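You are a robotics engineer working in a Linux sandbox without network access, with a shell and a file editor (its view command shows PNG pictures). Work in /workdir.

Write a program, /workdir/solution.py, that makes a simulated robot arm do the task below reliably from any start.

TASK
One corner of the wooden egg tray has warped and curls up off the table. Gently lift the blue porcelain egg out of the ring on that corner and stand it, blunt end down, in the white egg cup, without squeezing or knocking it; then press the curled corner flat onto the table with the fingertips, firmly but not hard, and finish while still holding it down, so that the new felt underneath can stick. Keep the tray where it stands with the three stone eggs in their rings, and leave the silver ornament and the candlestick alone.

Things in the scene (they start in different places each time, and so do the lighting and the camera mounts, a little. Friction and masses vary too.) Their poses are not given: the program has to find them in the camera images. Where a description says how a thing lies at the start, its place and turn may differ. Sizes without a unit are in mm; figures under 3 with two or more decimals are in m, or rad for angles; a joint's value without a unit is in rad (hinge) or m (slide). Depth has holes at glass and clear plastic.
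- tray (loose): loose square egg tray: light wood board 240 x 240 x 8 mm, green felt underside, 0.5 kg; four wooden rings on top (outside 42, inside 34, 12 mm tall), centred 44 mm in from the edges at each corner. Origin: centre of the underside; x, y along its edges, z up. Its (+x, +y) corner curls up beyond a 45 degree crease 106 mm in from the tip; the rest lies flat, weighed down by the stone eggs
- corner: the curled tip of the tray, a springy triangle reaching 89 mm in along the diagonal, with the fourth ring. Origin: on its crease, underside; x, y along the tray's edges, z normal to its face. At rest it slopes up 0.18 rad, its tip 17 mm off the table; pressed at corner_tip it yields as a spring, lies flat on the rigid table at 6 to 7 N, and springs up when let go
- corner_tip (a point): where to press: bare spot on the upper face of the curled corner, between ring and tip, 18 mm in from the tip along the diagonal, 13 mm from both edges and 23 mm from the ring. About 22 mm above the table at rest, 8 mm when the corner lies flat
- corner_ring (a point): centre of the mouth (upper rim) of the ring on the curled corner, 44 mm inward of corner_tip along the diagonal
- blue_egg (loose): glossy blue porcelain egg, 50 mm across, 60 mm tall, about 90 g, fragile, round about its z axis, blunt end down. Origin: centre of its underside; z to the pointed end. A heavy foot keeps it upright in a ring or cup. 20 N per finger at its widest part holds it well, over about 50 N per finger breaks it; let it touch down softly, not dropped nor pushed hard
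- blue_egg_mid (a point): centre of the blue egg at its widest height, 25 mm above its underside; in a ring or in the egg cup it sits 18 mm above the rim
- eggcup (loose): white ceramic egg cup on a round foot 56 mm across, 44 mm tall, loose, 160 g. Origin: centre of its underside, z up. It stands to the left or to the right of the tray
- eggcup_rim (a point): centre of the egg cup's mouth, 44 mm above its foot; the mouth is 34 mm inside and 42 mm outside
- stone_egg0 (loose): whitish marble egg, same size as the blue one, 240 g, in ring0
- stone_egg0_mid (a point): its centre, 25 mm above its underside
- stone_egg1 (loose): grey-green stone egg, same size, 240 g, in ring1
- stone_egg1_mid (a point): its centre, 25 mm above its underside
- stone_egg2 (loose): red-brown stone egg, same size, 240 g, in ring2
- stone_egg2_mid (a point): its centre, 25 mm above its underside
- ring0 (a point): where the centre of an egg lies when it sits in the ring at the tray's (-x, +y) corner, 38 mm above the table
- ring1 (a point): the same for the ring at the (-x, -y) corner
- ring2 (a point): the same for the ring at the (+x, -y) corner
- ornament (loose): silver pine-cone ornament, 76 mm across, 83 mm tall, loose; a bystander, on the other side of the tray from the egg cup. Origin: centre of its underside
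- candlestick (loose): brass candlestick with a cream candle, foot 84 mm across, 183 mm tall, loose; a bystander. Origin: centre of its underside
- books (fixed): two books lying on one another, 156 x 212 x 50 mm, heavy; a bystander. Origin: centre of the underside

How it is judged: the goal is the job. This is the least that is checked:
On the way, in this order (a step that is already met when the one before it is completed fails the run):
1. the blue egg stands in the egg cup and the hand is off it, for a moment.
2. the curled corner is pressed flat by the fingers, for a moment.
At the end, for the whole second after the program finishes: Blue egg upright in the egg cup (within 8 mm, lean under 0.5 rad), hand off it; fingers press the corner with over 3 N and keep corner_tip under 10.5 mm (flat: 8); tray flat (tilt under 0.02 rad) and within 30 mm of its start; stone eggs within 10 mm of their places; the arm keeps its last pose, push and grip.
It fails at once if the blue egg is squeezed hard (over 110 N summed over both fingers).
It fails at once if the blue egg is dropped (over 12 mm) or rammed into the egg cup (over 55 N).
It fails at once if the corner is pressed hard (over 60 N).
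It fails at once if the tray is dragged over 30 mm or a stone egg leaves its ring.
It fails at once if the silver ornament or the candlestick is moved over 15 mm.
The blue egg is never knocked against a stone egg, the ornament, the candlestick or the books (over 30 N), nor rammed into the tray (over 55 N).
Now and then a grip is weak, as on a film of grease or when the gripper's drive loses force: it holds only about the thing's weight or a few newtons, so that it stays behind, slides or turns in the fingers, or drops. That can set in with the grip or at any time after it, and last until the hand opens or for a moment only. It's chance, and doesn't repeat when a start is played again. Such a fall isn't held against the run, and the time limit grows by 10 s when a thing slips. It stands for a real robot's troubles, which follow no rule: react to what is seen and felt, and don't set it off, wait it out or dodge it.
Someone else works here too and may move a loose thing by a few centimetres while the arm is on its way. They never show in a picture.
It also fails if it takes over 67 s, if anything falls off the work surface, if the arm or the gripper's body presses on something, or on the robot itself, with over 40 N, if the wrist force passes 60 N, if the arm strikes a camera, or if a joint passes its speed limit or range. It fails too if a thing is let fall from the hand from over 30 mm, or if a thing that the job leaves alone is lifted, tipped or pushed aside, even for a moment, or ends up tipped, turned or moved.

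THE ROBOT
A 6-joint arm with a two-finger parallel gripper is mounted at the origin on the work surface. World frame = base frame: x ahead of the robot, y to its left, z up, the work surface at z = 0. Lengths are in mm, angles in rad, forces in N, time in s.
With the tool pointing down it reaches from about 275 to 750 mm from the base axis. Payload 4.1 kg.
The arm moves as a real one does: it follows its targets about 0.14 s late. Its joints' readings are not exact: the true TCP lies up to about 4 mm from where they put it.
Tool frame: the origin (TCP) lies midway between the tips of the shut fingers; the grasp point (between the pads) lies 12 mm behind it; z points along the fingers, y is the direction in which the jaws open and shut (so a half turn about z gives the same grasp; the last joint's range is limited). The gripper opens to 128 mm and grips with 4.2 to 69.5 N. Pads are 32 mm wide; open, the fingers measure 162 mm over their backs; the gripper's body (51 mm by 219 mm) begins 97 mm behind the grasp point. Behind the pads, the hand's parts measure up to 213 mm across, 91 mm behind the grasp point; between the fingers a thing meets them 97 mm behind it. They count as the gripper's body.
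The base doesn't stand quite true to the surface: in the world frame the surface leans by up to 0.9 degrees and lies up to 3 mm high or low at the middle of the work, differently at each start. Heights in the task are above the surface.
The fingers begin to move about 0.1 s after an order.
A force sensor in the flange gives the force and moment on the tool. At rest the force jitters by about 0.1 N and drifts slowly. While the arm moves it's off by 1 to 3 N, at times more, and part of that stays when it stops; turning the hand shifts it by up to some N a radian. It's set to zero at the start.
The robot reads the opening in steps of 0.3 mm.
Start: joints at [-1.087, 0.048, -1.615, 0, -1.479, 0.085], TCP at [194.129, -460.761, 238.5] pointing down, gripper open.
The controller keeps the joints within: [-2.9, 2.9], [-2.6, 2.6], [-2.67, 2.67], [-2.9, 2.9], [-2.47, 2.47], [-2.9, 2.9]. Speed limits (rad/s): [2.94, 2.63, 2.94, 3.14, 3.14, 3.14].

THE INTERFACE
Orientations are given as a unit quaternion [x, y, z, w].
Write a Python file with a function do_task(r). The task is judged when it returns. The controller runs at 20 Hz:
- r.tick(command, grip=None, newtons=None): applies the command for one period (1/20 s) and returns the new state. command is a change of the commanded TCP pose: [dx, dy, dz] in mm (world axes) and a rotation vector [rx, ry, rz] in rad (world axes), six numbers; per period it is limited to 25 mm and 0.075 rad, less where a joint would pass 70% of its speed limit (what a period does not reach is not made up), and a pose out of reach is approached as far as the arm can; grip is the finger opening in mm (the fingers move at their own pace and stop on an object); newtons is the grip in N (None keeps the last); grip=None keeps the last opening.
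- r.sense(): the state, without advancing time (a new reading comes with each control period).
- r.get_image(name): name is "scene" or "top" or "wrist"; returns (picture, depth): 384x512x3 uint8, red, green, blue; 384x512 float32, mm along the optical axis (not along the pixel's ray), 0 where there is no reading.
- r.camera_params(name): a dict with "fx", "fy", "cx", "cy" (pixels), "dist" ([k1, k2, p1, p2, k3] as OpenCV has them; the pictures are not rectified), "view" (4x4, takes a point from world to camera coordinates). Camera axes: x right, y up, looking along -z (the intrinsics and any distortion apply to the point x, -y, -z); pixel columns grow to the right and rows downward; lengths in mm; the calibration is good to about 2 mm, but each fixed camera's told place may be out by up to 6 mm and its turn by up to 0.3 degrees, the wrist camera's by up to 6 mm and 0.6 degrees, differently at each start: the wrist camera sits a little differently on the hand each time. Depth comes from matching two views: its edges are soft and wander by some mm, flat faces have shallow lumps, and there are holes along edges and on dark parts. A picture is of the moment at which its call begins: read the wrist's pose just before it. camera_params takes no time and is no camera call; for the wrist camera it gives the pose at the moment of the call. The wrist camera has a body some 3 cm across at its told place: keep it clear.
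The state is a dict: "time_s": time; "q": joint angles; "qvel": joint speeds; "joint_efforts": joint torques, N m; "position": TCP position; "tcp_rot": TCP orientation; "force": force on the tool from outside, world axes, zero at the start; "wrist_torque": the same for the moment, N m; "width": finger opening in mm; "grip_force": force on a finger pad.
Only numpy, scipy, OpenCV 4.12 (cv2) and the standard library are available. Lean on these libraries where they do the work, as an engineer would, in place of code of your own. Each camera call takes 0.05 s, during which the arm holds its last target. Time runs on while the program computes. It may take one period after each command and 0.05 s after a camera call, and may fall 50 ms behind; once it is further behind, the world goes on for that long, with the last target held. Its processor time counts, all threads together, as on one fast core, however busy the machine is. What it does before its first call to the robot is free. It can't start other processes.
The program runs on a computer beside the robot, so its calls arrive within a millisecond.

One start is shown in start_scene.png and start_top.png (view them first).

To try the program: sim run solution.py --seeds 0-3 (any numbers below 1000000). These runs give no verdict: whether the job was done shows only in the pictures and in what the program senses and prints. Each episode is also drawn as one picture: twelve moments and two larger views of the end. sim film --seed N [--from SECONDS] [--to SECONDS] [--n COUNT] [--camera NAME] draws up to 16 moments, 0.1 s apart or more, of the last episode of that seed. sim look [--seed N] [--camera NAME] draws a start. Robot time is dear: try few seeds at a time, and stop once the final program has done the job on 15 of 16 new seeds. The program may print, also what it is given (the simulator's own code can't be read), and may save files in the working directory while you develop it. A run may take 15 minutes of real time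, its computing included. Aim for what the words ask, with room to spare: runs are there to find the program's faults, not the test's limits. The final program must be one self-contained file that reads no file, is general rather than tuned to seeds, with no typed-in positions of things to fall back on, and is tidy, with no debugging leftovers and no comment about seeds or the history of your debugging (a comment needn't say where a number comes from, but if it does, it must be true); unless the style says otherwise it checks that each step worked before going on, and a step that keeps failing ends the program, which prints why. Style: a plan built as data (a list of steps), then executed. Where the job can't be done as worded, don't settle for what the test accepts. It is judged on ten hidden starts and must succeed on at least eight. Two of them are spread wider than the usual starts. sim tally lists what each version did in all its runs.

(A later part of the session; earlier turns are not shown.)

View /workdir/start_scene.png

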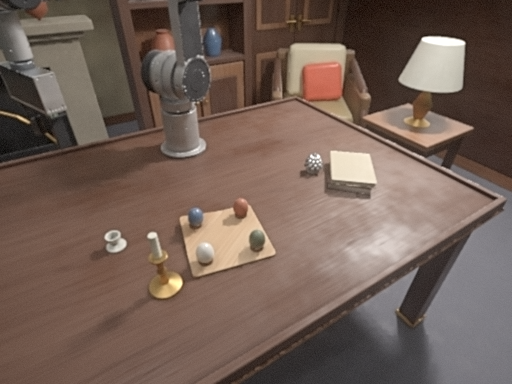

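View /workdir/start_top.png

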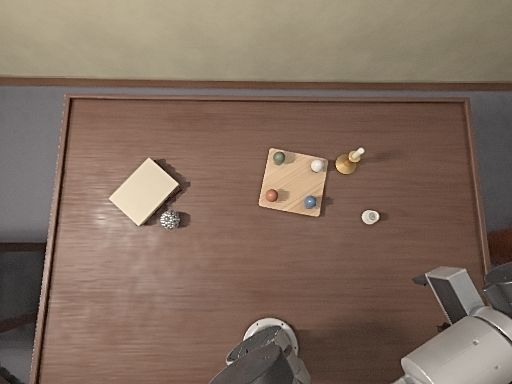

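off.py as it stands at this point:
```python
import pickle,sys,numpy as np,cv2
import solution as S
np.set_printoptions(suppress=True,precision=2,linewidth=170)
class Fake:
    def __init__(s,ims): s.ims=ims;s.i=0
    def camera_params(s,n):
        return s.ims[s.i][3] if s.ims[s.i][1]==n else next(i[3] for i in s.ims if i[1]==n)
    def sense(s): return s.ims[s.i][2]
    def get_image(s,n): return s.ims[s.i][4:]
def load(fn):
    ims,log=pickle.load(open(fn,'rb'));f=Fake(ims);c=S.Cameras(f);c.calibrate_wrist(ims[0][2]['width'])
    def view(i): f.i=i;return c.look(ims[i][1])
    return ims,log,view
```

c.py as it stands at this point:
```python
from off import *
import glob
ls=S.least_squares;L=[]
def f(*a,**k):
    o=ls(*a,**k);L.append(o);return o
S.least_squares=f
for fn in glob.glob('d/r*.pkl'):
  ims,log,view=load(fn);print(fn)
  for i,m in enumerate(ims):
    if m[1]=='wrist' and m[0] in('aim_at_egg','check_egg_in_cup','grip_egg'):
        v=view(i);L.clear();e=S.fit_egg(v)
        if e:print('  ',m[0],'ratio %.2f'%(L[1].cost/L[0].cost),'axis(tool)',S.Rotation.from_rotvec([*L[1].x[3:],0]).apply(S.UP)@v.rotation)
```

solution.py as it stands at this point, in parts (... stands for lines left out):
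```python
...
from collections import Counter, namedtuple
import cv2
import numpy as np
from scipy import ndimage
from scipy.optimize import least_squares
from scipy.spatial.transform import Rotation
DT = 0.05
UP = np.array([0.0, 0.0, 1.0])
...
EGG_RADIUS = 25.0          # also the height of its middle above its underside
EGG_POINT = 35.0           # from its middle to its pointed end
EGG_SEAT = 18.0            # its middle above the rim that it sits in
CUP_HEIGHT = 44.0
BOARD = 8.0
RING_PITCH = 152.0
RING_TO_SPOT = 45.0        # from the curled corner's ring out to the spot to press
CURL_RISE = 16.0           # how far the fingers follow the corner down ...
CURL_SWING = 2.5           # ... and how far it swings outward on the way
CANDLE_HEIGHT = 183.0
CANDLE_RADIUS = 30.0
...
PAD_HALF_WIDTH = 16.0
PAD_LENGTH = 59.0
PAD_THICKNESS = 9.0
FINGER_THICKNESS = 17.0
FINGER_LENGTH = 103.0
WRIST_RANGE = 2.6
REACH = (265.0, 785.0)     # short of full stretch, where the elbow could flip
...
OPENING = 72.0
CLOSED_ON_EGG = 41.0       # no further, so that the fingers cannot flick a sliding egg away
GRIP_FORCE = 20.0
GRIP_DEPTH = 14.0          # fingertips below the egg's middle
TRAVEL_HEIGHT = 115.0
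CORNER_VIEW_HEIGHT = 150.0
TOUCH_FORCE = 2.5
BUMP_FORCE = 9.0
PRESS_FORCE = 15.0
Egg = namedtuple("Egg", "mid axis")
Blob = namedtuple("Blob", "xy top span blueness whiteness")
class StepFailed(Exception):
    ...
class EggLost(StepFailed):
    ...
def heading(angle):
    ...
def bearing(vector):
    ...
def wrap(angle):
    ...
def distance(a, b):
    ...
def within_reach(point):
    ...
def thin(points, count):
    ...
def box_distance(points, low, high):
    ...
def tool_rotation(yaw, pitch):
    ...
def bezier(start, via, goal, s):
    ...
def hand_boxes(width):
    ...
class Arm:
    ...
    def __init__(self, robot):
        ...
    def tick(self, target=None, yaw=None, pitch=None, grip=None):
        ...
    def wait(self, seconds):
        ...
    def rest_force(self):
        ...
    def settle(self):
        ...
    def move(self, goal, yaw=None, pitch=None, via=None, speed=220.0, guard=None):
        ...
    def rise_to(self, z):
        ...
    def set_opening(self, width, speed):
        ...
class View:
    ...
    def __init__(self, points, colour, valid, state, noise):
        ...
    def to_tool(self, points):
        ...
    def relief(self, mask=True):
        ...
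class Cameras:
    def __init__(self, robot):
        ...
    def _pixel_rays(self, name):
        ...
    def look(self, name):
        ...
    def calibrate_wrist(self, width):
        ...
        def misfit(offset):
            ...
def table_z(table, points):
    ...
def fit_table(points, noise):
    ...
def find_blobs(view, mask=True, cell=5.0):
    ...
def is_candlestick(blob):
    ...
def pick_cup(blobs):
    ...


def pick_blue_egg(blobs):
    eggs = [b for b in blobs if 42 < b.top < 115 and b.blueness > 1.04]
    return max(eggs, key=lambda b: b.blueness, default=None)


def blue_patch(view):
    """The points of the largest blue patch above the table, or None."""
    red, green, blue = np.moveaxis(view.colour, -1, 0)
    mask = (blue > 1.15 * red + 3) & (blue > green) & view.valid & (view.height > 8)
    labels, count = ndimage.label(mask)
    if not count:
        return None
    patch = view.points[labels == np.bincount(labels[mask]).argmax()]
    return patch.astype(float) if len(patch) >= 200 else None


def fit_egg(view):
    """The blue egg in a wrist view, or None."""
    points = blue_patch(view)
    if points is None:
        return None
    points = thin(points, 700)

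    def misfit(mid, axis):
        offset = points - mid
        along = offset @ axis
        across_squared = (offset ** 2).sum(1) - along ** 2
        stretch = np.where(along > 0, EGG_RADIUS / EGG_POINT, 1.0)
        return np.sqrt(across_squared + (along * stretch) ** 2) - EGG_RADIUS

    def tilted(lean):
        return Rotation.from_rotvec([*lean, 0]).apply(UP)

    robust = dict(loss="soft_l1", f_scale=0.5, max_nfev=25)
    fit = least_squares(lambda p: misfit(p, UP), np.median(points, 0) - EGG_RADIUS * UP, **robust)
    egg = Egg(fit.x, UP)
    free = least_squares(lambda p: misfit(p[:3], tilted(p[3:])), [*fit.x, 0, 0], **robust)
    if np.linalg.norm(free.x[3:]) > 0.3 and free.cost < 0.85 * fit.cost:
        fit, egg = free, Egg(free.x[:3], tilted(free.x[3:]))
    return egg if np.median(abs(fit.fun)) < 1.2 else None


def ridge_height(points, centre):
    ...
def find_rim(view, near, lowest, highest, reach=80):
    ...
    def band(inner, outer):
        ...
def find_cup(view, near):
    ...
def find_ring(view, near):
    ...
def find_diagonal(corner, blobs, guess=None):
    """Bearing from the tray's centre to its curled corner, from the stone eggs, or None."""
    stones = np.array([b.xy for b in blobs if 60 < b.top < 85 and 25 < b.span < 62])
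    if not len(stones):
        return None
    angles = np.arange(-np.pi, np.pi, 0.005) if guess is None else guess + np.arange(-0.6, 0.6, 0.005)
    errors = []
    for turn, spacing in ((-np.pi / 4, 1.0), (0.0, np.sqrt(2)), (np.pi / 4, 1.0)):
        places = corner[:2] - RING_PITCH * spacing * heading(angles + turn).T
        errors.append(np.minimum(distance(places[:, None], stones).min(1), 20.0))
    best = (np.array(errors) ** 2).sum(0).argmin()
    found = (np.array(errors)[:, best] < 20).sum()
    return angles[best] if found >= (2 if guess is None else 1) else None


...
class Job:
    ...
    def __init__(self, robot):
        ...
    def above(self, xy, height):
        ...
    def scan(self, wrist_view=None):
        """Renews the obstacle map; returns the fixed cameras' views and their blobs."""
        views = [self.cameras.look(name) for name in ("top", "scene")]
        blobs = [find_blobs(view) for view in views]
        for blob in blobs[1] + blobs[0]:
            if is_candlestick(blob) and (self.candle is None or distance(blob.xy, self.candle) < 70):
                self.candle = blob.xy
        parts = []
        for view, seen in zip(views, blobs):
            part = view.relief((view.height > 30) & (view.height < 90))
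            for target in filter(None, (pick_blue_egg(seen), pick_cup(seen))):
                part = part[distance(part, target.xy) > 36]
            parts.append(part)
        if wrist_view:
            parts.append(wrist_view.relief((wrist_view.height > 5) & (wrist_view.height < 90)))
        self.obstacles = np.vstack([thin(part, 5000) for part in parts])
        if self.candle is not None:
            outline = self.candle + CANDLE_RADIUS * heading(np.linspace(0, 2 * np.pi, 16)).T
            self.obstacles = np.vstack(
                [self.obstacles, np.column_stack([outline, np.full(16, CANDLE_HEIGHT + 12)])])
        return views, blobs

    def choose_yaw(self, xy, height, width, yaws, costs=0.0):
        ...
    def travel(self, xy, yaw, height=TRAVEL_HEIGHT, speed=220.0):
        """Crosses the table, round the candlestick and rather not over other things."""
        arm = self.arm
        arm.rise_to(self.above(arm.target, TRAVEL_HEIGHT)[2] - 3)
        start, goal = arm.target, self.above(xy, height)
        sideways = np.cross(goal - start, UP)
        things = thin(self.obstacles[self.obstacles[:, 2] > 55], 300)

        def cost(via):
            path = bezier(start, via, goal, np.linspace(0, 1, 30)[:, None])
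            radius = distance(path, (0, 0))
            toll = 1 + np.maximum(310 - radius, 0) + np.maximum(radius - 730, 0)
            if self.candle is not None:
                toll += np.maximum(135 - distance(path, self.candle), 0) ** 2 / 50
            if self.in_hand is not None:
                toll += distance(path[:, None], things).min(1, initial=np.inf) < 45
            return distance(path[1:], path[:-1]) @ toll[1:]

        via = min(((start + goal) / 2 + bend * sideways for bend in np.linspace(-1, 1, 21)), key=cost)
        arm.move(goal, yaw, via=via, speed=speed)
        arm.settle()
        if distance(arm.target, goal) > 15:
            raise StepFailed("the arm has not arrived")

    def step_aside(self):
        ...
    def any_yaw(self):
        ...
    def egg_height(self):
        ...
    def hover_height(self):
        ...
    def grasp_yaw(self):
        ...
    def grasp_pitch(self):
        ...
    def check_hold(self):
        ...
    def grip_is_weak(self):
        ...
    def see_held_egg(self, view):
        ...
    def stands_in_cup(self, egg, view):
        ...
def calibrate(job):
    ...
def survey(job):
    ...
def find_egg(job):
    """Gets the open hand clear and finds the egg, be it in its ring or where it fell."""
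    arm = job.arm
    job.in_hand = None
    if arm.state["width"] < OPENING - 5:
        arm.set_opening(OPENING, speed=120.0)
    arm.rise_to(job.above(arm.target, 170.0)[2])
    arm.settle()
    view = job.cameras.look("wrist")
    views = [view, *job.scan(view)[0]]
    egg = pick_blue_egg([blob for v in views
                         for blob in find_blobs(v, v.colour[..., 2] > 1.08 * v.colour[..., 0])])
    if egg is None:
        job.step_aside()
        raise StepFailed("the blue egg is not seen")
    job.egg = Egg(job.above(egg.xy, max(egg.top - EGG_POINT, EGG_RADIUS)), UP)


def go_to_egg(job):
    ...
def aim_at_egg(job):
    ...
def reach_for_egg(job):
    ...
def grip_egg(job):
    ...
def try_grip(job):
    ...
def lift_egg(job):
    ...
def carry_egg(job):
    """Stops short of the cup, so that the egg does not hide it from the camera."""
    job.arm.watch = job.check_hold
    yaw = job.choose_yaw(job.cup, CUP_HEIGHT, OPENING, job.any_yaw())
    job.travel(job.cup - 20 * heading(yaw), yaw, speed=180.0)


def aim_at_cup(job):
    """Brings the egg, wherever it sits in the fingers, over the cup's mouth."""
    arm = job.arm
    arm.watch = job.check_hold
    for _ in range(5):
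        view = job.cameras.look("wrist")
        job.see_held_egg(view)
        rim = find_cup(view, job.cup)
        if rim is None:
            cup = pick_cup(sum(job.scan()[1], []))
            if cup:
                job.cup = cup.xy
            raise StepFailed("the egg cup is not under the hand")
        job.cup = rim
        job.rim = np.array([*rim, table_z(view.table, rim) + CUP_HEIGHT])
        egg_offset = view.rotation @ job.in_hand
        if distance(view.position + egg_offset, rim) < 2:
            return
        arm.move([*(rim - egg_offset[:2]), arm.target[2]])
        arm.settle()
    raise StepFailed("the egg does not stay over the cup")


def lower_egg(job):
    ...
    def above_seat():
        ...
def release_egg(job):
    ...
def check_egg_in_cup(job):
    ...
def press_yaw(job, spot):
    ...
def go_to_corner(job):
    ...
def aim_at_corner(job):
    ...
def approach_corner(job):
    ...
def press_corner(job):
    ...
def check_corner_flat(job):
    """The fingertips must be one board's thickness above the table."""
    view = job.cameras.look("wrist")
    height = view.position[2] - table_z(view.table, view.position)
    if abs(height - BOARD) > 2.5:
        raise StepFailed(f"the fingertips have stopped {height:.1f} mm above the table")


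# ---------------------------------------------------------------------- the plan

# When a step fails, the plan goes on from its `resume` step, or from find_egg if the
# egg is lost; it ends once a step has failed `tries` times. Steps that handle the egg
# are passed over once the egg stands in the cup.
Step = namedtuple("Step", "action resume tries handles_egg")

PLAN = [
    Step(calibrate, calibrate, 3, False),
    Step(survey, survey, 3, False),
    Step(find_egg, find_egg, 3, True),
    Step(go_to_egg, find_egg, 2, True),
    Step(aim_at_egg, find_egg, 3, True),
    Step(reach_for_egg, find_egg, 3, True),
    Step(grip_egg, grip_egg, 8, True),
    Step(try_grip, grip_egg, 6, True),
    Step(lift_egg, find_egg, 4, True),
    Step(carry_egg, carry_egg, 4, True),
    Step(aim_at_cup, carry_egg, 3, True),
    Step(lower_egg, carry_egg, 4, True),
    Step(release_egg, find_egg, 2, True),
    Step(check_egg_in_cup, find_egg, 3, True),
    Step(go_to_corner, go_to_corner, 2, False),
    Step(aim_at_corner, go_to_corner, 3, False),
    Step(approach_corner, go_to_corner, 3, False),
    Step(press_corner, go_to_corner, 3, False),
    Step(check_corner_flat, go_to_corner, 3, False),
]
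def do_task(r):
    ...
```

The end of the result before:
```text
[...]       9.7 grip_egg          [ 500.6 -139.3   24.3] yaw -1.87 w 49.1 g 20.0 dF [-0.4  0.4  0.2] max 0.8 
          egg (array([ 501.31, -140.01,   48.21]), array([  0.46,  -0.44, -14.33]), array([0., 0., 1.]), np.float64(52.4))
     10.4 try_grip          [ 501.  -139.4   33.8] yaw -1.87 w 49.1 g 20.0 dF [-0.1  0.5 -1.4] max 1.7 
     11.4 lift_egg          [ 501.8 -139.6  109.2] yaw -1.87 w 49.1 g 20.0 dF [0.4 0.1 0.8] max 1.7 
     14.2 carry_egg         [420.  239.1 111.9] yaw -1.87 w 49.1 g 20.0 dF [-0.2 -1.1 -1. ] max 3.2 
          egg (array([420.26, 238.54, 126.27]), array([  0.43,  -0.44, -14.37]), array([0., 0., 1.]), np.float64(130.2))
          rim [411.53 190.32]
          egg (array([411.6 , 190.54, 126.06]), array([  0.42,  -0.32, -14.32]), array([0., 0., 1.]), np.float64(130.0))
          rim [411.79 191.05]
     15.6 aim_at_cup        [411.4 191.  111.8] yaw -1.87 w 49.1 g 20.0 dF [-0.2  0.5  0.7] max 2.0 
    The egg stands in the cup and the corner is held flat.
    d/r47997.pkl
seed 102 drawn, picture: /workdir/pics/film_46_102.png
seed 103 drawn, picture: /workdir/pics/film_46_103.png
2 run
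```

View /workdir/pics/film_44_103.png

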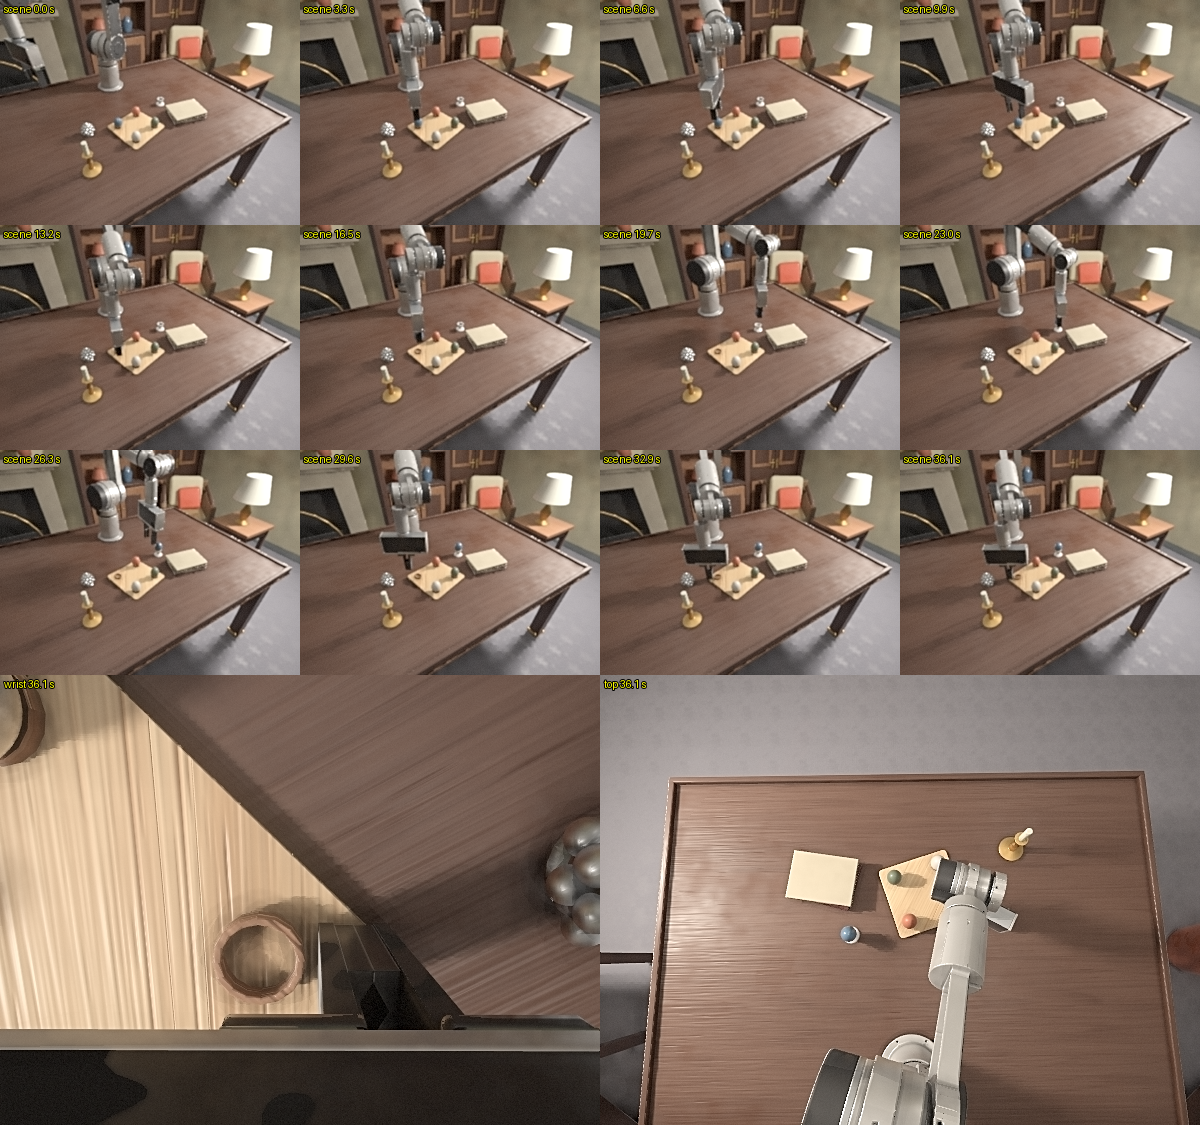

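```bash
cd /workdir; cat > c.py <<'E'
from off import *
ims,log,view=load('d/r47997.pkl');o=[]
for i,m in enumerate(ims):
    if m[1]=='wrist' and m[0] in('aim_at_egg',):
        v=view(i);p=S.blue_patch(v);print(i,None if p is None else (len(p),p.mean(0)),v.table)
        r,g,b=np.moveaxis(v.colour,-1,0);k=(b>1.15*r+3)&(b>g)
        a=m[4][...,::-1].copy();c=a.copy();c[k]=(0,0,255);c[k&v.valid&(v.height>8)]=(0,255,0);o.append(np.vstack([a,c]))
cv2.imwrite('m.png',np.hstack(o))
E
python3 c.py
```

View /workdir/m.png

```text
6 None [ 0.    0.01 -4.36]
10 (573, array([ 503.07, -134.05,   70.98])) [ 0.    0.01 -3.25]
13 (229, array([ 494.57, -133.93,   71.38])) [ 0.    0.01 -4.44]
```

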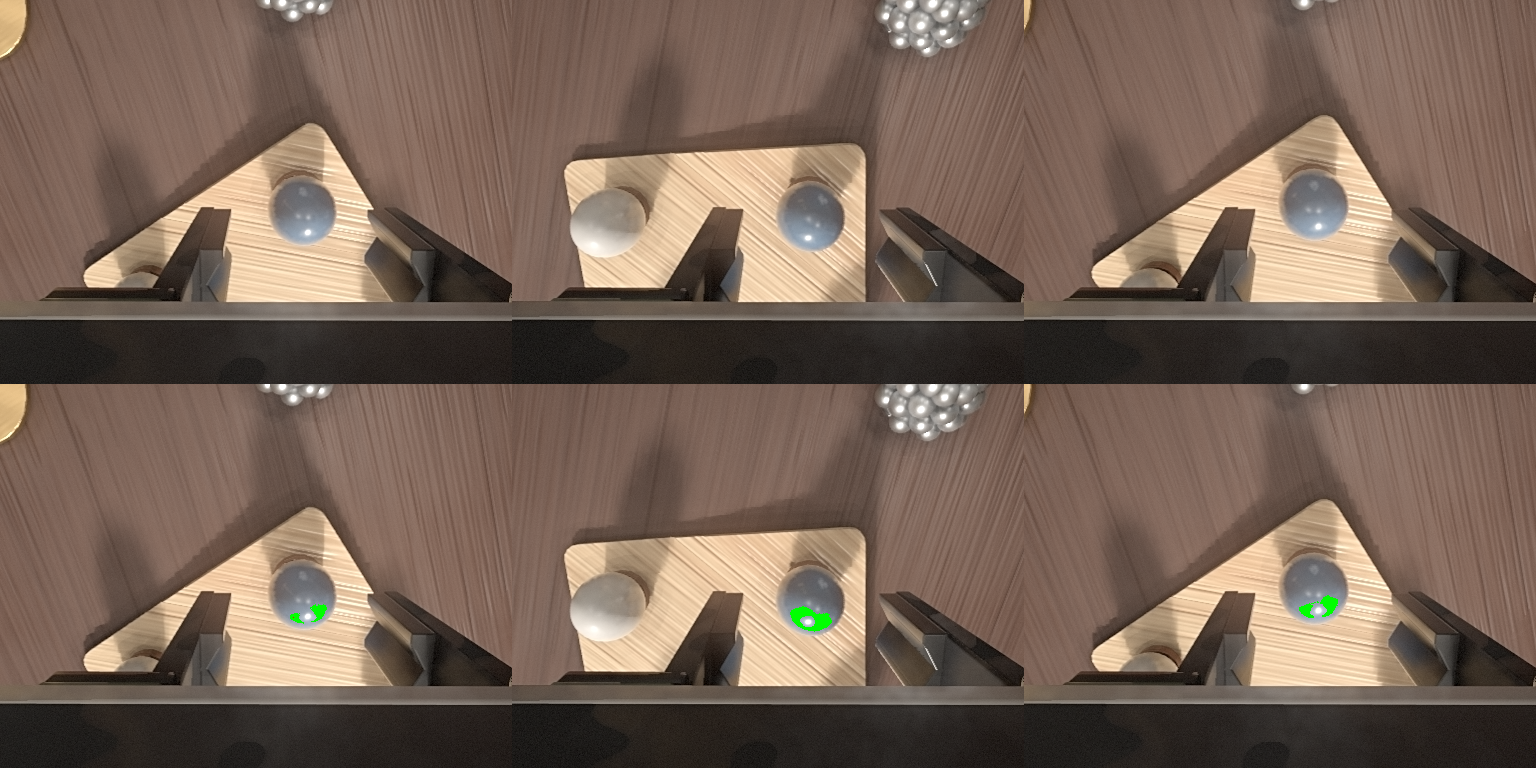

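```bash
cd /workdir; cp solution.py old.py; python3 - <<'E'
s=open('solution.py').read()
def rep(a,b):
    global s
    assert s.count(a)==1,a
    s=s.replace(a,b)
def between(a,b,new):
    global s
    i=s.index(a);j=s.index(b,i);s=s[:i]+new+s[j:]
between('def blue_patch','def fit_egg','''def egg_surface(view):
    """The points of the surface round the bluest raised spot, or None.

    Glare can grey out most of the glossy egg, so colour only picks the spot.
    """
    raised = view.valid & (view.height > 25)
    red, _, blue = np.moveaxis(view.colour, -1, 0)
    blueness = cv2.blur((blue - red) / (blue + red + 20) * raised, (15, 15)) * raised
    spot = np.unravel_index(blueness.argmax(), blueness.shape)
    if blueness[spot] < 0.01:
        return None
    offset = view.points - view.points[spot]
    labels, _ = ndimage.label(raised & (offset[..., 2] > -20)
                              & (np.linalg.norm(offset, axis=-1) < 2 * EGG_RADIUS))
    points = view.points[labels == labels[spot]]
    return points.astype(float) if len(points) >= 300 else None


''')
rep('points = blue_patch(view)','points = egg_surface(view)')
rep('''    egg = Egg(fit.x, UP)
''','''    egg = Egg(fit.x, UP)
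    points = points[abs(fit.fun) < 6]
    if len(points) < 150:
        return None
    fit = least_squares(lambda p: misfit(p, UP), fit.x, **robust)
''')
rep('''    egg = Egg(fit.x, UP)
    points = points[abs(fit.fun) < 6]''','''    points = points[abs(fit.fun) < 8]''')
rep('''fit.x, **robust)
''','''fit.x, **robust)
    egg = Egg(fit.x, UP)
''')
rep('b.blueness > 1.04','b.blueness > 1.02')
rep('> 1.08 * v.colour','> 1.05 * v.colour')
between('''    yaw = job.choose_yaw(job.cup''','def aim_at_cup','''    yaws = job.any_yaw()
    stops = job.cup - 55 * heading(yaws).T
    costs = np.array([0.0 if within_reach(stop) else np.inf for stop in stops])
    if job.candle is not None:
        costs += 0.05 * np.maximum(120 - distance(stops, job.candle), 0) ** 2
    yaw = job.choose_yaw(job.cup, CUP_HEIGHT, OPENING, yaws, costs)
    job.travel(stops[yaws == yaw][0], yaw, speed=180.0)


''')
rep('''    angles = np.arange(-np.pi, np.pi, 0.005) if guess is None else guess + np.arange(-0.6, 0.6, 0.005)
''','''    first, last = (-np.pi, np.pi) if guess is None else (guess - 0.6, guess + 0.6)
    angles = np.arange(first, last, 0.005)
''')
rep('''        for blob in blobs[1] + blobs[0]:
            if is_candlestick(blob) and (self.candle is None or distance(blob.xy, self.candle) < 70):
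''','''        for blob in filter(is_candlestick, blobs[1] + blobs[0]):
            if self.candle is None or distance(blob.xy, self.candle) < 70:
''')
rep('''        via = min(((start + goal) / 2 + bend * sideways for bend in np.linspace(-1, 1, 21)), key=cost)
''','''        via = min((start + goal) / 2 + np.outer(np.linspace(-1, 1, 21), sideways), key=cost)
''')
rep('Step(aim_at_egg, find_egg, 3','Step(aim_at_egg, find_egg, 4')
rep('Step(aim_at_cup, carry_egg, 3','Step(aim_at_cup, carry_egg, 4')
open('solution.py','w').write(s)
E
cat > c.py <<'E'
from off import *
import glob,old
ls=S.least_squares;L=[]
def f(*a,**k):
    o=ls(*a,**k);L.append(o);return o
S.least_squares=f
for fn in glob.glob('d/r*.pkl'):
  ims,log,view=load(fn);print(fn)
  for i,m in enumerate(ims):
    if m[1]=='wrist':
        v=view(i);L.clear();e=S.fit_egg(v);o=old.fit_egg(v)
        print('  ',m[0],e and e.mid,e and e.axis,e and o and e.mid-o.mid,e and ('ratio %.2f'%(L[2].cost/L[1].cost),L[2].x[3:],len(L[1].fun),'%.2f'%np.median(abs(L[1].fun))), o is None)
E
python3 c.py
```

```text
d/r40803.pkl
   calibrate None None None None True
   find_egg None None None None True
   aim_at_egg [ 519.57 -185.84   37.59] [0. 0. 1.] [0.02 0.   0.02] ('ratio 0.99', array([0.03, 0.02]), 816, '0.28') False
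   aim_at_egg [ 519.89 -185.94   37.51] [0. 0. 1.] [ 0.02  0.09 -0.06] ('ratio 0.97', array([0.05, 0.02]), 860, '0.26') False
   grip_egg [ 520.03 -185.93   37.74] [0. 0. 1.] [0.02 0.1  0.09] ('ratio 0.95', array([ 0.08, -0.01]), 709, '0.25') False
   grip_egg [ 520.02 -185.91   37.66] [0. 0. 1.] [-0.03  0.1   0.02] ('ratio 0.94', array([ 0.07, -0.02]), 727, '0.25') False
   try_grip [ 520.44 -186.01   47.2 ] [0. 0. 1.] [0.03 0.11 0.06] ('ratio 0.93', array([ 0.07, -0.02]), 738, '0.26') False
   aim_at_cup [ 459.81 -273.58  120.28] [0. 0. 1.] [-0.11  0.07  0.05] ('ratio 0.94', array([0.05, 0.05]), 726, '0.26') False
   aim_at_cup [ 466.39 -265.3   122.41] [0. 0. 1.] [-0.01  0.02 -0.01] ('ratio 0.93', array([ 0.08, -0.01]), 727, '0.26') False
   aim_at_cup [ 461.39 -287.34  121.97] [0. 0. 1.] [-0.04 -0.07  0.05] ('ratio 0.95', array([0.01, 0.07]), 726, '0.28') False
   aim_at_cup [ 449.1  -272.1   121.42] [0. 0. 1.] [-0.07 -0.01  0.06] ('ratio 0.96', array([0.01, 0.05]), 732, '0.26') False
d/r47997.pkl
   calibrate None None None None True
   find_egg None None None None True
   aim_at_egg [ 500.99 -138.81   38.85] [0. 0. 1.] None ('ratio 0.96', array([0.07, 0.01]), 771, '0.28') True
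   find_egg [ 501.22 -138.47   38.96] [0. 0. 1.] None ('ratio 0.97', array([ 0.07, -0.03]), 715, '0.31') True
   aim_at_egg [ 501.18 -138.65   38.9 ] [0. 0. 1.] [ 0.01  0.43 -0.2 ] ('ratio 0.98', array([ 0.05, -0.01]), 770, '0.27') False
   aim_at_egg [ 501.03 -138.97   38.93] [0. 0. 1.] [0.63 0.42 0.02] ('ratio 1.00', array([0.01, 0.  ]), 822, '0.27') False
   grip_egg [ 500.7  -139.68   38.85] [0. 0. 1.] [-0.08  0.12  0.  ] ('ratio 0.98', array([0.06, 0.  ]), 768, '0.24') False
   grip_egg [ 500.89 -139.76   38.75] [0. 0. 1.] [ 0.03  0.06 -0.01] ('ratio 0.98', array([ 0.04, -0.02]), 705, '0.26') False
   try_grip [ 501.3  -139.88   48.2 ] [0. 0. 1.] [ 0.01  0.12 -0.02] ('ratio 0.97', array([ 0.04, -0.01]), 713, '0.25') False
   aim_at_cup [420.27 238.69 126.29] [0. 0. 1.] [0.03 0.18 0.04] ('ratio 0.95', array([ 0.05, -0.01]), 744, '0.24') False
   aim_at_cup [411.66 190.66 126.13] [0. 0. 1.] [0.08 0.12 0.06] ('ratio 0.93', array([ 0.06, -0.02]), 735, '0.25') False
```

```bash
cd /workdir; rm d/r*; (cat solution.py hooks.py inj.py | sed 's/^VERB=True/VERB=False/'; echo "STEP='lift_egg';AT=11") > dev.py; sim run dev.py --seeds 10 | cut -c1-120 | grep -v -e calibrate -e survey; sed -i "s/if m\[1\]=='wrist':/if m[1]=='wrist' and 'egg' in m[0]:/" c.py; python3 c.py | cut -c1-150
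```

```text
seed 10: ran (38.74 s, 0.14 s of it while the program computed)
  peaks (forces smoothed over 0.04 s; joint_speed as a share of its limit): {'wrist_N': 18.1, 'joint_speed': 0.51}
  printed:
      0.7 find_egg          [ 194.1 -460.7  238.3] yaw -1.17 w 128.5 g 0.0 dF [0.4 0.1 0.1] max 0.5 
      3.6 go_to_egg         [515.3 133.2 115.4] yaw -1.17 w 72.1 g 0.0 dF [0.1 0.  0.3] max 2.1 
      4.7 aim_at_egg        [518.3 132.4 109.3] yaw -0.82 w 72.1 g 0.0 dF [-0.5 -1.4 -0.3] max 1.8 
      6.0 reach_for_egg     [518.8 132.3  30.4] yaw -0.82 w 72.1 g 0.0 dF [ 0.3  1.  -0.2] max 1.5 
      7.2 grip_egg          [518.5 132.4  30.2] yaw -0.82 w 49.1 g 20.0 dF [-0.6 -0.1  0.9] max 1.9 
      8.0 try_grip          [519.  132.5  39.7] yaw -0.82 w 49.1 g 20.0 dF [ 0.1  0.  -2. ] max 2.7 
      8.9 lift_egg          [519.7 132.8 113.4] yaw -0.82 w 44.8 g 0.0 dF [ 0.1 -0.5  1.3] max 2.6 
      9.0 carry_egg         [519.2 132.6 114.2] yaw -0.82 w 42.4 g 0.0 dF [0.  0.3 0.1] max 0.3 
    9.0 s, carry_egg: the egg has left the fingers
     10.9 find_egg          [518.2 132.5 169.4] yaw -0.82 w 72.1 g 0.0 dF [-0.  -0.1 -0.3] max 2.2 
     12.2 go_to_egg         [521.1 130.8 114.9] yaw -0.82 w 72.1 g 0.0 dF [-0.   0.1  0.3] max 1.3 
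     14.4 aim_at_egg        [518.5 132.5 109.7] yaw -2.04 w 72.1 g 0.0 dF [ 0.9  2.4 -0.4] max 3.0 
     16.1 reach_for_egg     [520.9 137.6  32.1] yaw -2.04 w 72.1 g 0.0 dF [ 0.6 -0.2  1.2] max 2.0 
     17.2 grip_egg          [521.5 138.2  32.1] yaw -2.04 w 49.1 g 20.0 dF [-0.1  0.1  0.3] max 0.8 
     18.1 try_grip          [521.9 137.7  41.7] yaw -2.04 w 49.1 g 20.0 dF [-0.1  0.1 -1.7] max 2.3 
     19.4 lift_egg          [522.  139.4 113.3] yaw -2.04 w 49.1 g 20.0 dF [ 0.5 -0.2 -0. ] max 2.3 
     21.3 carry_egg         [443.7 399.4 118. ] yaw -1.87 w 49.1 g 20.0 dF [-1.  -0.7 -0.4] max 3.5 
     22.7 aim_at_cup        [422.9 343.4 117.4] yaw -1.87 w 49.1 g 20.0 dF [0.5 0.4 0.2] max 2.5 
     25.9 lower_egg         [423.1 344.4  50.6] yaw -1.87 w 49.1 g 20.0 dF [ 0.3 -1.5  3.7] max 4.1 
     27.8 release_egg       [424.  345.3 151.8] yaw -1.87 w 72.1 g 0.0 dF [-0.3  1.1 -2.5] max 5.5 
     28.0 check_egg_in_cup  [422.7 344.1 152.1] yaw -1.87 w 72.1 g 0.0 dF [-0.2  0.4 -1.1] max 1.2 
     29.8 go_to_corner      [517.6 134.7 149.4] yaw -1.08 w 72.1 g 0.0 dF [-1.1 -1.4  0.2] max 2.5 
     30.8 aim_at_corner     [496.1 174.4 121. ] yaw -1.08 w 0.5 g 0.0 dF [ 0.1 -0.2  0.8] max 1.3 (array([495.82, 175.61
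     32.2 approach_corner   [496.4 175.8  38.6] yaw -1.08 w 0.5 g 0.0 dF [ 0.6 -0.3 -0.8] max 1.8 
     37.2 press_corner      [494.4 177.9   8.6] yaw -1.08 w 0.5 g 6.7 dF [ 0.   0.7 14.4] max 19.6 
     37.3 check_corner_flat [494.4 177.9   8.6] yaw -1.08 w 0.5 g 6.7 dF [0. 0. 0.] max 0.0 ('tip h', np.float64(7.18833
    The egg stands in the cup and the corner is held flat.
    d/r14021.pkl
seed 10 drawn, picture: /workdir/pics/film_47_10.png
1 run
d/r14021.pkl
   find_egg None None None None True
   aim_at_egg [518.52 132.18  43.86] [0. 0. 1.] [-0.03  0.02  0.  ] ('ratio 0.99', array([0.01, 0.03]), 794, '0.26') False
   aim_at_egg [518.44 132.5   43.86] [0. 0. 1.] [-0.01 -0.01  0.06] ('ratio 1.00', array([ 0.02, -0.  ]), 805, '0.27') False
   grip_egg [518.2  131.85  43.82] [0. 0. 1.] [-0.    0.04  0.  ] ('ratio 0.99', array([0.02, 0.01]), 729, '0.24') False
   grip_egg [518.71 132.72  43.79] [0. 0. 1.] [-0.08  0.03 -0.01] ('ratio 0.98', array([0.02, 0.03]), 716, '0.25') False
   find_egg [518.46 133.41  43.71] [ 0.09 -0.62  0.78] [-0.03 -0.    0.07] ('ratio 0.30', array([0.67, 0.1 ]), 817, '0.73') False
   aim_at_egg [518.49 132.53  43.66] [ 0.09 -0.61  0.78] [ 0.13 -0.03  0.  ] ('ratio 0.26', array([0.66, 0.09]), 707, '0.68') False
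   aim_at_egg [518.04 131.6   43.8 ] [ 0.05 -0.62  0.78] [-0.03  0.09  0.13] ('ratio 0.27', array([0.68, 0.06]), 727, '0.67') False
   grip_egg [519.08 131.09  44.5 ] [ 0.02 -0.65  0.76] [0.23 0.43 0.32] ('ratio 0.24', array([0.7 , 0.02]), 774, '0.68') False
   grip_egg [518.55 131.38  44.44] [ 0.04 -0.64  0.77] [-0.15 -0.06 -0.16] ('ratio 0.24', array([0.7 , 0.05]), 716, '0.61') False
   lower_egg [423.63 343.2  131.61] [ 0.28 -0.16  0.95] [-0.01  0.07  0.02] ('ratio 0.52', array([0.16, 0.28]), 705, '0.40') False
```

```bash
cd /workdir; sim run solution.py --seeds 200-215 | grep -v drawn
```

```text
seed 200: ran (29.25 s, 0.05 s of it while the program computed)
  peaks (forces smoothed over 0.04 s; joint_speed as a share of its limit): {'wrist_N': 19.58, 'joint_speed': 0.4}
  printed:
    The egg stands in the cup and the corner is held flat.
seed 201: ran (32.0 s, 0.05 s of it while the program computed)
  peaks (forces smoothed over 0.04 s; joint_speed as a share of its limit): {'wrist_N': 19.22, 'joint_speed': 0.49}
  printed:
    The egg stands in the cup and the corner is held flat.
seed 202: ran (26.9 s, 0.05 s of it while the program computed)
  peaks (forces smoothed over 0.04 s; joint_speed as a share of its limit): {'wrist_N': 20.27, 'joint_speed': 0.33}
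  printed:
    The egg stands in the cup and the corner is held flat.
seed 203: ran (29.96 s, 0.06 s of it while the program computed)
  peaks (forces smoothed over 0.04 s; joint_speed as a share of its limit): {'wrist_N': 19.54, 'joint_speed': 0.44}; upsets: ['eggcup was moved 23 mm at 11.8 s']
  printed:
    The egg stands in the cup and the corner is held flat.
seed 204: ran (28.45 s, 0.05 s of it while the program computed)
  peaks (forces smoothed over 0.04 s; joint_speed as a share of its limit): {'wrist_N': 19.67, 'joint_speed': 0.39}
  printed:
    The egg stands in the cup and the corner is held flat.
seed 205: ran (27.92 s, 0.12 s of it while the program computed)
  peaks (forces smoothed over 0.04 s; joint_speed as a share of its limit): {'wrist_N': 19.86, 'joint_speed': 0.48}; upsets: ['eggcup was moved 21 mm at 2.1 s']
  printed:
    The egg stands in the cup and the corner is held flat.
seed 206: ran (33.2 s, 0.1 s of it while the program computed)
  peaks (forces smoothed over 0.04 s; joint_speed as a share of its limit): {'wrist_N': 19.44, 'joint_speed': 0.52}; upsets: ['eggcup was moved 22 mm at 14.4 s']
  printed:
    The egg stands in the cup and the corner is held flat.
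seed 207: ran (29.71 s, 0.06 s of it while the program computed)
  peaks (forces smoothed over 0.04 s; joint_speed as a share of its limit): {'wrist_N': 17.76, 'joint_speed': 0.53}; upsets: ['eggcup was moved 16 mm at 1.9 s']
  printed:
    The egg stands in the cup and the corner is held flat.
seed 208: ran (30.4 s, 0.05 s of it while the program computed)
  peaks (forces smoothed over 0.04 s; joint_speed as a share of its limit): {'wrist_N': 19.84, 'joint_speed': 0.38}
  printed:
    The egg stands in the cup and the corner is held flat.
seed 209: ran (28.1 s, 0.05 s of it while the program computed)
  peaks (forces smoothed over 0.04 s; joint_speed as a share of its limit): {'wrist_N': 18.95, 'joint_speed': 0.37}
  printed:
    The egg stands in the cup and the corner is held flat.
seed 210: ran (28.55 s, 0.05 s of it while the program computed)
  peaks (forces smoothed over 0.04 s; joint_speed as a share of its limit): {'wrist_N': 19.51, 'joint_speed': 0.64}; upsets: ['eggcup was moved 23 mm at 9.8 s']
  printed:
    The egg stands in the cup and the corner is held flat.
seed 211: ran (28.5 s, 0.05 s of it while the program computed)
  peaks (forces smoothed over 0.04 s; joint_speed as a share of its limit): {'wrist_N': 18.18, 'joint_speed': 0.56}; upsets: ['eggcup was moved 22 mm at 1.9 s']
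  printed:
    The egg stands in the cup and the corner is held flat.
seed 212: ran (29.95 s, 0.05 s of it while the program computed)
  peaks (forces smoothed over 0.04 s; joint_speed as a share of its limit): {'wrist_N': 17.42, 'joint_speed': 0.33}
  printed:
    The egg stands in the cup and the corner is held flat.
seed 213: ran (27.45 s, 0.05 s of it while the program computed)
  peaks (forces smoothed over 0.04 s; joint_speed as a share of its limit): {'wrist_N': 19.91, 'joint_speed': 0.64}
  printed:
    The egg stands in the cup and the corner is held flat.
seed 214: ran (27.9 s, 0.05 s of it while the program computed)
  peaks (forces smoothed over 0.04 s; joint_speed as a share of its limit): {'wrist_N': 18.45, 'joint_speed': 0.5}; upsets: ['eggcup was moved 24 mm at 9.9 s']
  printed:
    The egg stands in the cup and the corner is held flat.
seed 215: ran (30.1 s, 0.05 s of it while the program computed)
  peaks (forces smoothed over 0.04 s; joint_speed as a share of its limit): {'wrist_N': 18.79, 'joint_speed': 0.57}; upsets: ['eggcup was moved 25 mm at 2.0 s']
  printed:
    The egg stands in the cup and the corner is held flat.
16 run
```

```bash
cd /workdir; python3 -c "
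import cv2,glob,numpy as np
t=[]
for s in range(200,216):
    im=cv2.imread(glob.glob('pics/film_*_%d.png'%s)[0])[675:]
    a=cv2.resize(im[:,:600],(280,210),interpolation=cv2.INTER_AREA);b=cv2.resize(im[90:320,690:1120],(393,210))
    cv2.putText(a,str(s),(5,200),0,.7,(0,255,255),2);t.append(np.hstack([a,b]))
t+=[t[0]*0]*2
cv2.imwrite('m.png',np.vstack([np.hstack(t[i:i+3]) for i in range(0,18,3)]))
"; sim tally | tail -25; grep -n -i -e seed -e debug -e 'open(' solution.py
```

View /workdir/m.png

```text
versions 1-7: 23 runs
version 8, dev.py: 6 runs, on seeds 6-11; peak wrist force 21 N, highest fall 0 mm, largest shift of a thing to be left alone 0 mm
version 9, dev.py: 1 runs, on seeds 10; peak wrist force 6 N, highest fall 26 mm, largest shift of a thing to be left alone 0 mm
version 10, dev.py: 1 runs, on seeds 12; peak wrist force 15 N, highest fall 75 mm, largest shift of a thing to be left alone 0 mm
version 11, dev.py: 1 runs, on seeds 13; peak wrist force 2 N, highest fall 54 mm, largest shift of a thing to be left alone 0 mm
version 12, dev.py: 1 runs, on seeds 14; peak wrist force 20 N, highest fall 47 mm, largest shift of a thing to be left alone 0 mm
version 13, dev.py: 1 runs, on seeds 10; peak wrist force 19 N, highest fall 26 mm, largest shift of a thing to be left alone 0 mm
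version 14, dev.py: 1 runs, on seeds 13; peak wrist force 46 N, highest fall 54 mm, largest shift of a thing to be left alone 0 mm
version 15, dev.py: 1 runs, on seeds 15; peak wrist force 19 N, highest fall 75 mm, largest shift of a thing to be left alone 0 mm
version 16, solution.py: 8 runs, on seeds 100-107; peak wrist force 21 N, highest fall 0 mm, largest shift of a thing to be left alone 0 mm
version 17, dev.py: 2 runs, on seeds 102-103; peak wrist force 2 N, highest fall 0 mm, largest shift of a thing to be left alone 0 mm
version 18, dev.py: 1 runs, on seeds 10; peak wrist force 18 N, highest fall 33 mm, largest shift of a thing to be left alone 0 mm
version 19, solution.py as it stands: 16 runs, on seeds 200-215; peak wrist force 20 N, highest fall 0 mm, largest shift of a thing to be left alone 0 mm
```

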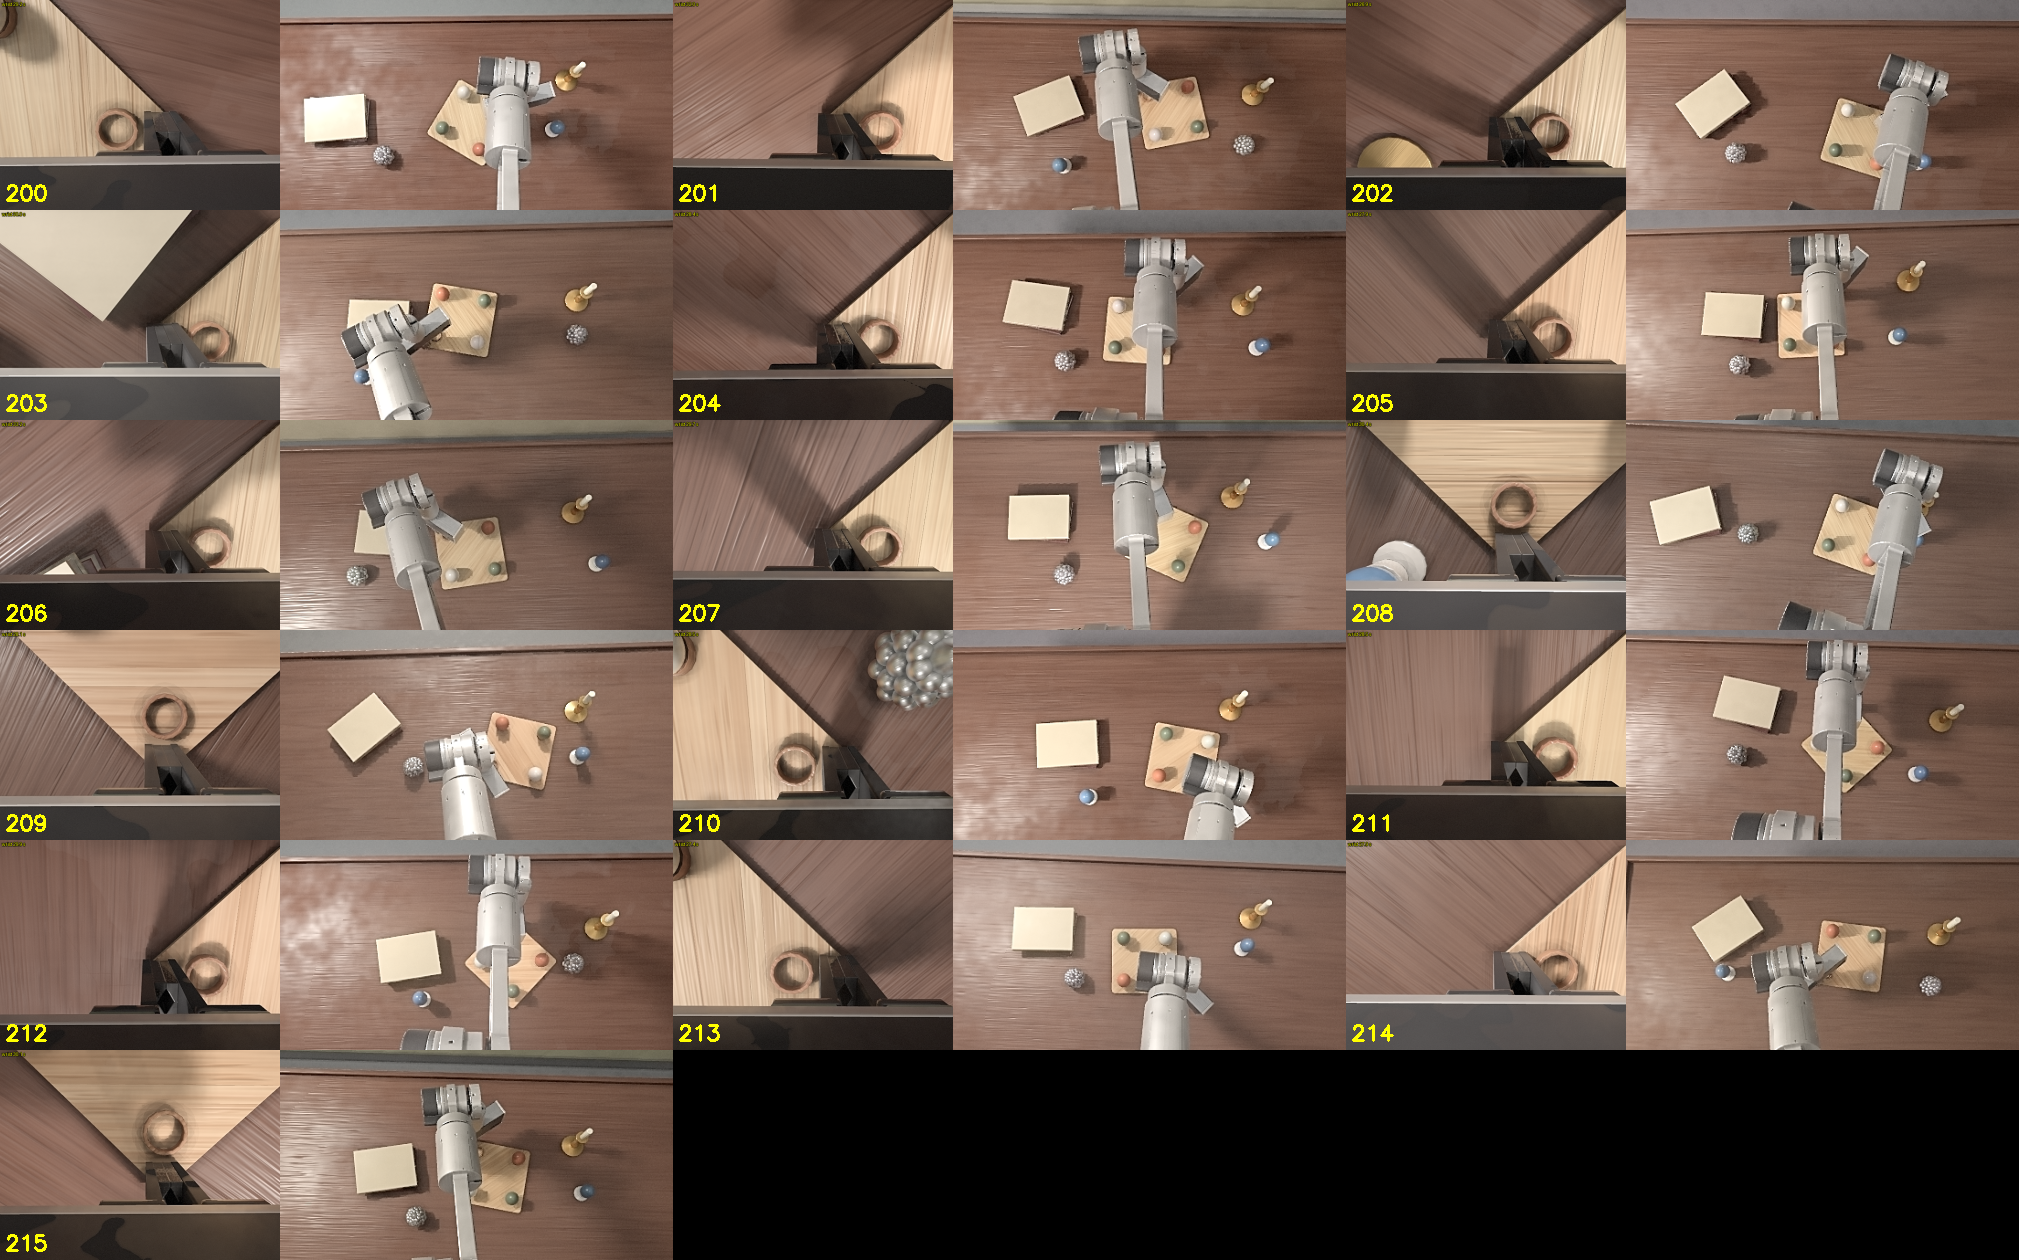

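```bash
cd /workdir; rm -f d/r*; (cat solution.py hooks.py | sed 's/^VERB=True/VERB=False/'; cat <<'E'
_c={'grip_egg':0,'try_grip':0};_t0=_Rec.tick
def _t1(s,c,grip=None,newtons=None):
    if s.step in _c:
        _c[s.step]+=1
        if _c[s.step]<=(24 if s.step=='grip_egg' else 20): newtons=4.2
    return _t0(s,c,grip=grip,newtons=newtons)
_Rec.tick=_t1
E
) > dev.py; sim run dev.py --seeds 300 | cut -c1-120; mkdir -p dev; mv a.py b.py c.py u.py off.py old.py show.py probe.py hooks.py inj.py dev.py m.png m2.png dev/; rm -rf d __pycache__; ls
```

```text
seed 300: ran (34.31 s, 0.16 s of it while the program computed)
  peaks (forces smoothed over 0.04 s; joint_speed as a share of its limit): {'wrist_N': 20.3, 'joint_speed': 0.57}; upse
  printed:
      0.1 calibrate         [ 193.9 -460.3  238. ] yaw -1.17 w 128.5 g 0.0 dF [0. 0. 0.] max 0.0 [ 1.89 -3.37 -0.16]
      0.2 survey            [ 193.9 -460.3  238. ] yaw -1.17 w 128.5 g 0.0 dF [0. 0. 0.] max 0.0 (None, array([452.19, 2
      0.7 find_egg          [ 193.9 -460.3  238. ] yaw -1.17 w 128.5 g 0.0 dF [0.2 0.3 0.4] max 0.6 
      3.0 go_to_egg         [514.4 -85.  118.3] yaw -1.70 w 72.1 g 0.0 dF [-0.8 -1.1  0.1] max 3.7 
      4.3 aim_at_egg        [498.9 -80.9 112.6] yaw -1.17 w 72.1 g 0.0 dF [1.5 0.5 0.1] max 2.1 
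      5.8 reach_for_egg     [499.4 -81.3  28. ] yaw -1.17 w 72.1 g 0.0 dF [-0.3  0.1  0.3] max 2.0 
      7.0 grip_egg          [499.2 -81.4  27.6] yaw -1.17 w 49.7 g 4.2 dF [ 0.1 -0.7  0.5] max 0.9 
    7.0 s, grip_egg: the grip is weak
      8.8 grip_egg          [499.1 -81.4  27.5] yaw -1.17 w 49.1 g 20.0 dF [-0.1  1.  -1. ] max 1.7 
     10.6 try_grip          [498.9 -81.4  28.6] yaw -1.17 w 49.1 g 20.0 dF [-0.3 -0.2 -0.8] max 2.2 
    10.6 s, try_grip: the egg is not held firmly
     12.4 grip_egg          [499.1 -81.3  28.6] yaw -1.17 w 49.1 g 20.0 dF [-0.7 -0.3  1. ] max 1.5 
     13.2 try_grip          [499.5 -81.4  38.2] yaw -1.17 w 49.1 g 20.0 dF [ 0.5  0.6 -2. ] max 2.6 
     14.2 lift_egg          [500.5 -81.4 116.5] yaw -1.17 w 49.1 g 20.0 dF [-0.2 -0.3  1.1] max 2.1 
     16.8 carry_egg         [431.3 314.  117.5] yaw -1.17 w 49.1 g 20.0 dF [ 0.7 -0.5 -0.3] max 2.7 
     18.1 aim_at_cup        [439.5 253.2 117.5] yaw -1.17 w 49.1 g 20.0 dF [-0.5  0.2 -0.1] max 2.3 
     21.5 lower_egg         [439.9 253.9  47.7] yaw -1.17 w 49.1 g 20.0 dF [ 0.9 -0.5  4.9] max 5.1 
     23.4 release_egg       [441.  254.8 151.6] yaw -1.17 w 72.1 g 0.0 dF [-1.3  0.8 -3.9] max 5.5 
     23.6 check_egg_in_cup  [439.4 253.7 151.8] yaw -1.17 w 72.1 g 0.0 dF [ 1.2 -0.2 -0.9] max 1.5 
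     25.6 go_to_corner      [496.1 -79.  152.3] yaw -0.32 w 72.1 g 0.0 dF [-0.5  1.3  0.8] max 4.4 
     26.6 aim_at_corner     [ 483.8 -124.8  123. ] yaw -0.35 w 0.5 g 0.0 dF [ 0.8 -1.  -0.7] max 1.8 (array([ 483.93, -1
     28.1 approach_corner   [ 484.8 -126.3   35.9] yaw -0.35 w 0.5 g 0.0 dF [0.4 0.3 0.6] max 2.1 
     32.8 press_corner      [ 482.6 -127.8    5.1] yaw -0.35 w 0.5 g 7.2 dF [ 0.1  0.  14.3] max 21.0 
     32.9 check_corner_flat [ 482.6 -127.8    5.1] yaw -0.35 w 0.5 g 7.2 dF [0. 0. 0.] max 0.0 ('tip h', np.float64(7.17
    The egg stands in the cup and the corner is held flat.
    d/r64764.pkl
seed 300 drawn, picture: /workdir/pics/film_64_300.png
1 run
dev
pics
solution.py
start_scene.png
start_top.png
```

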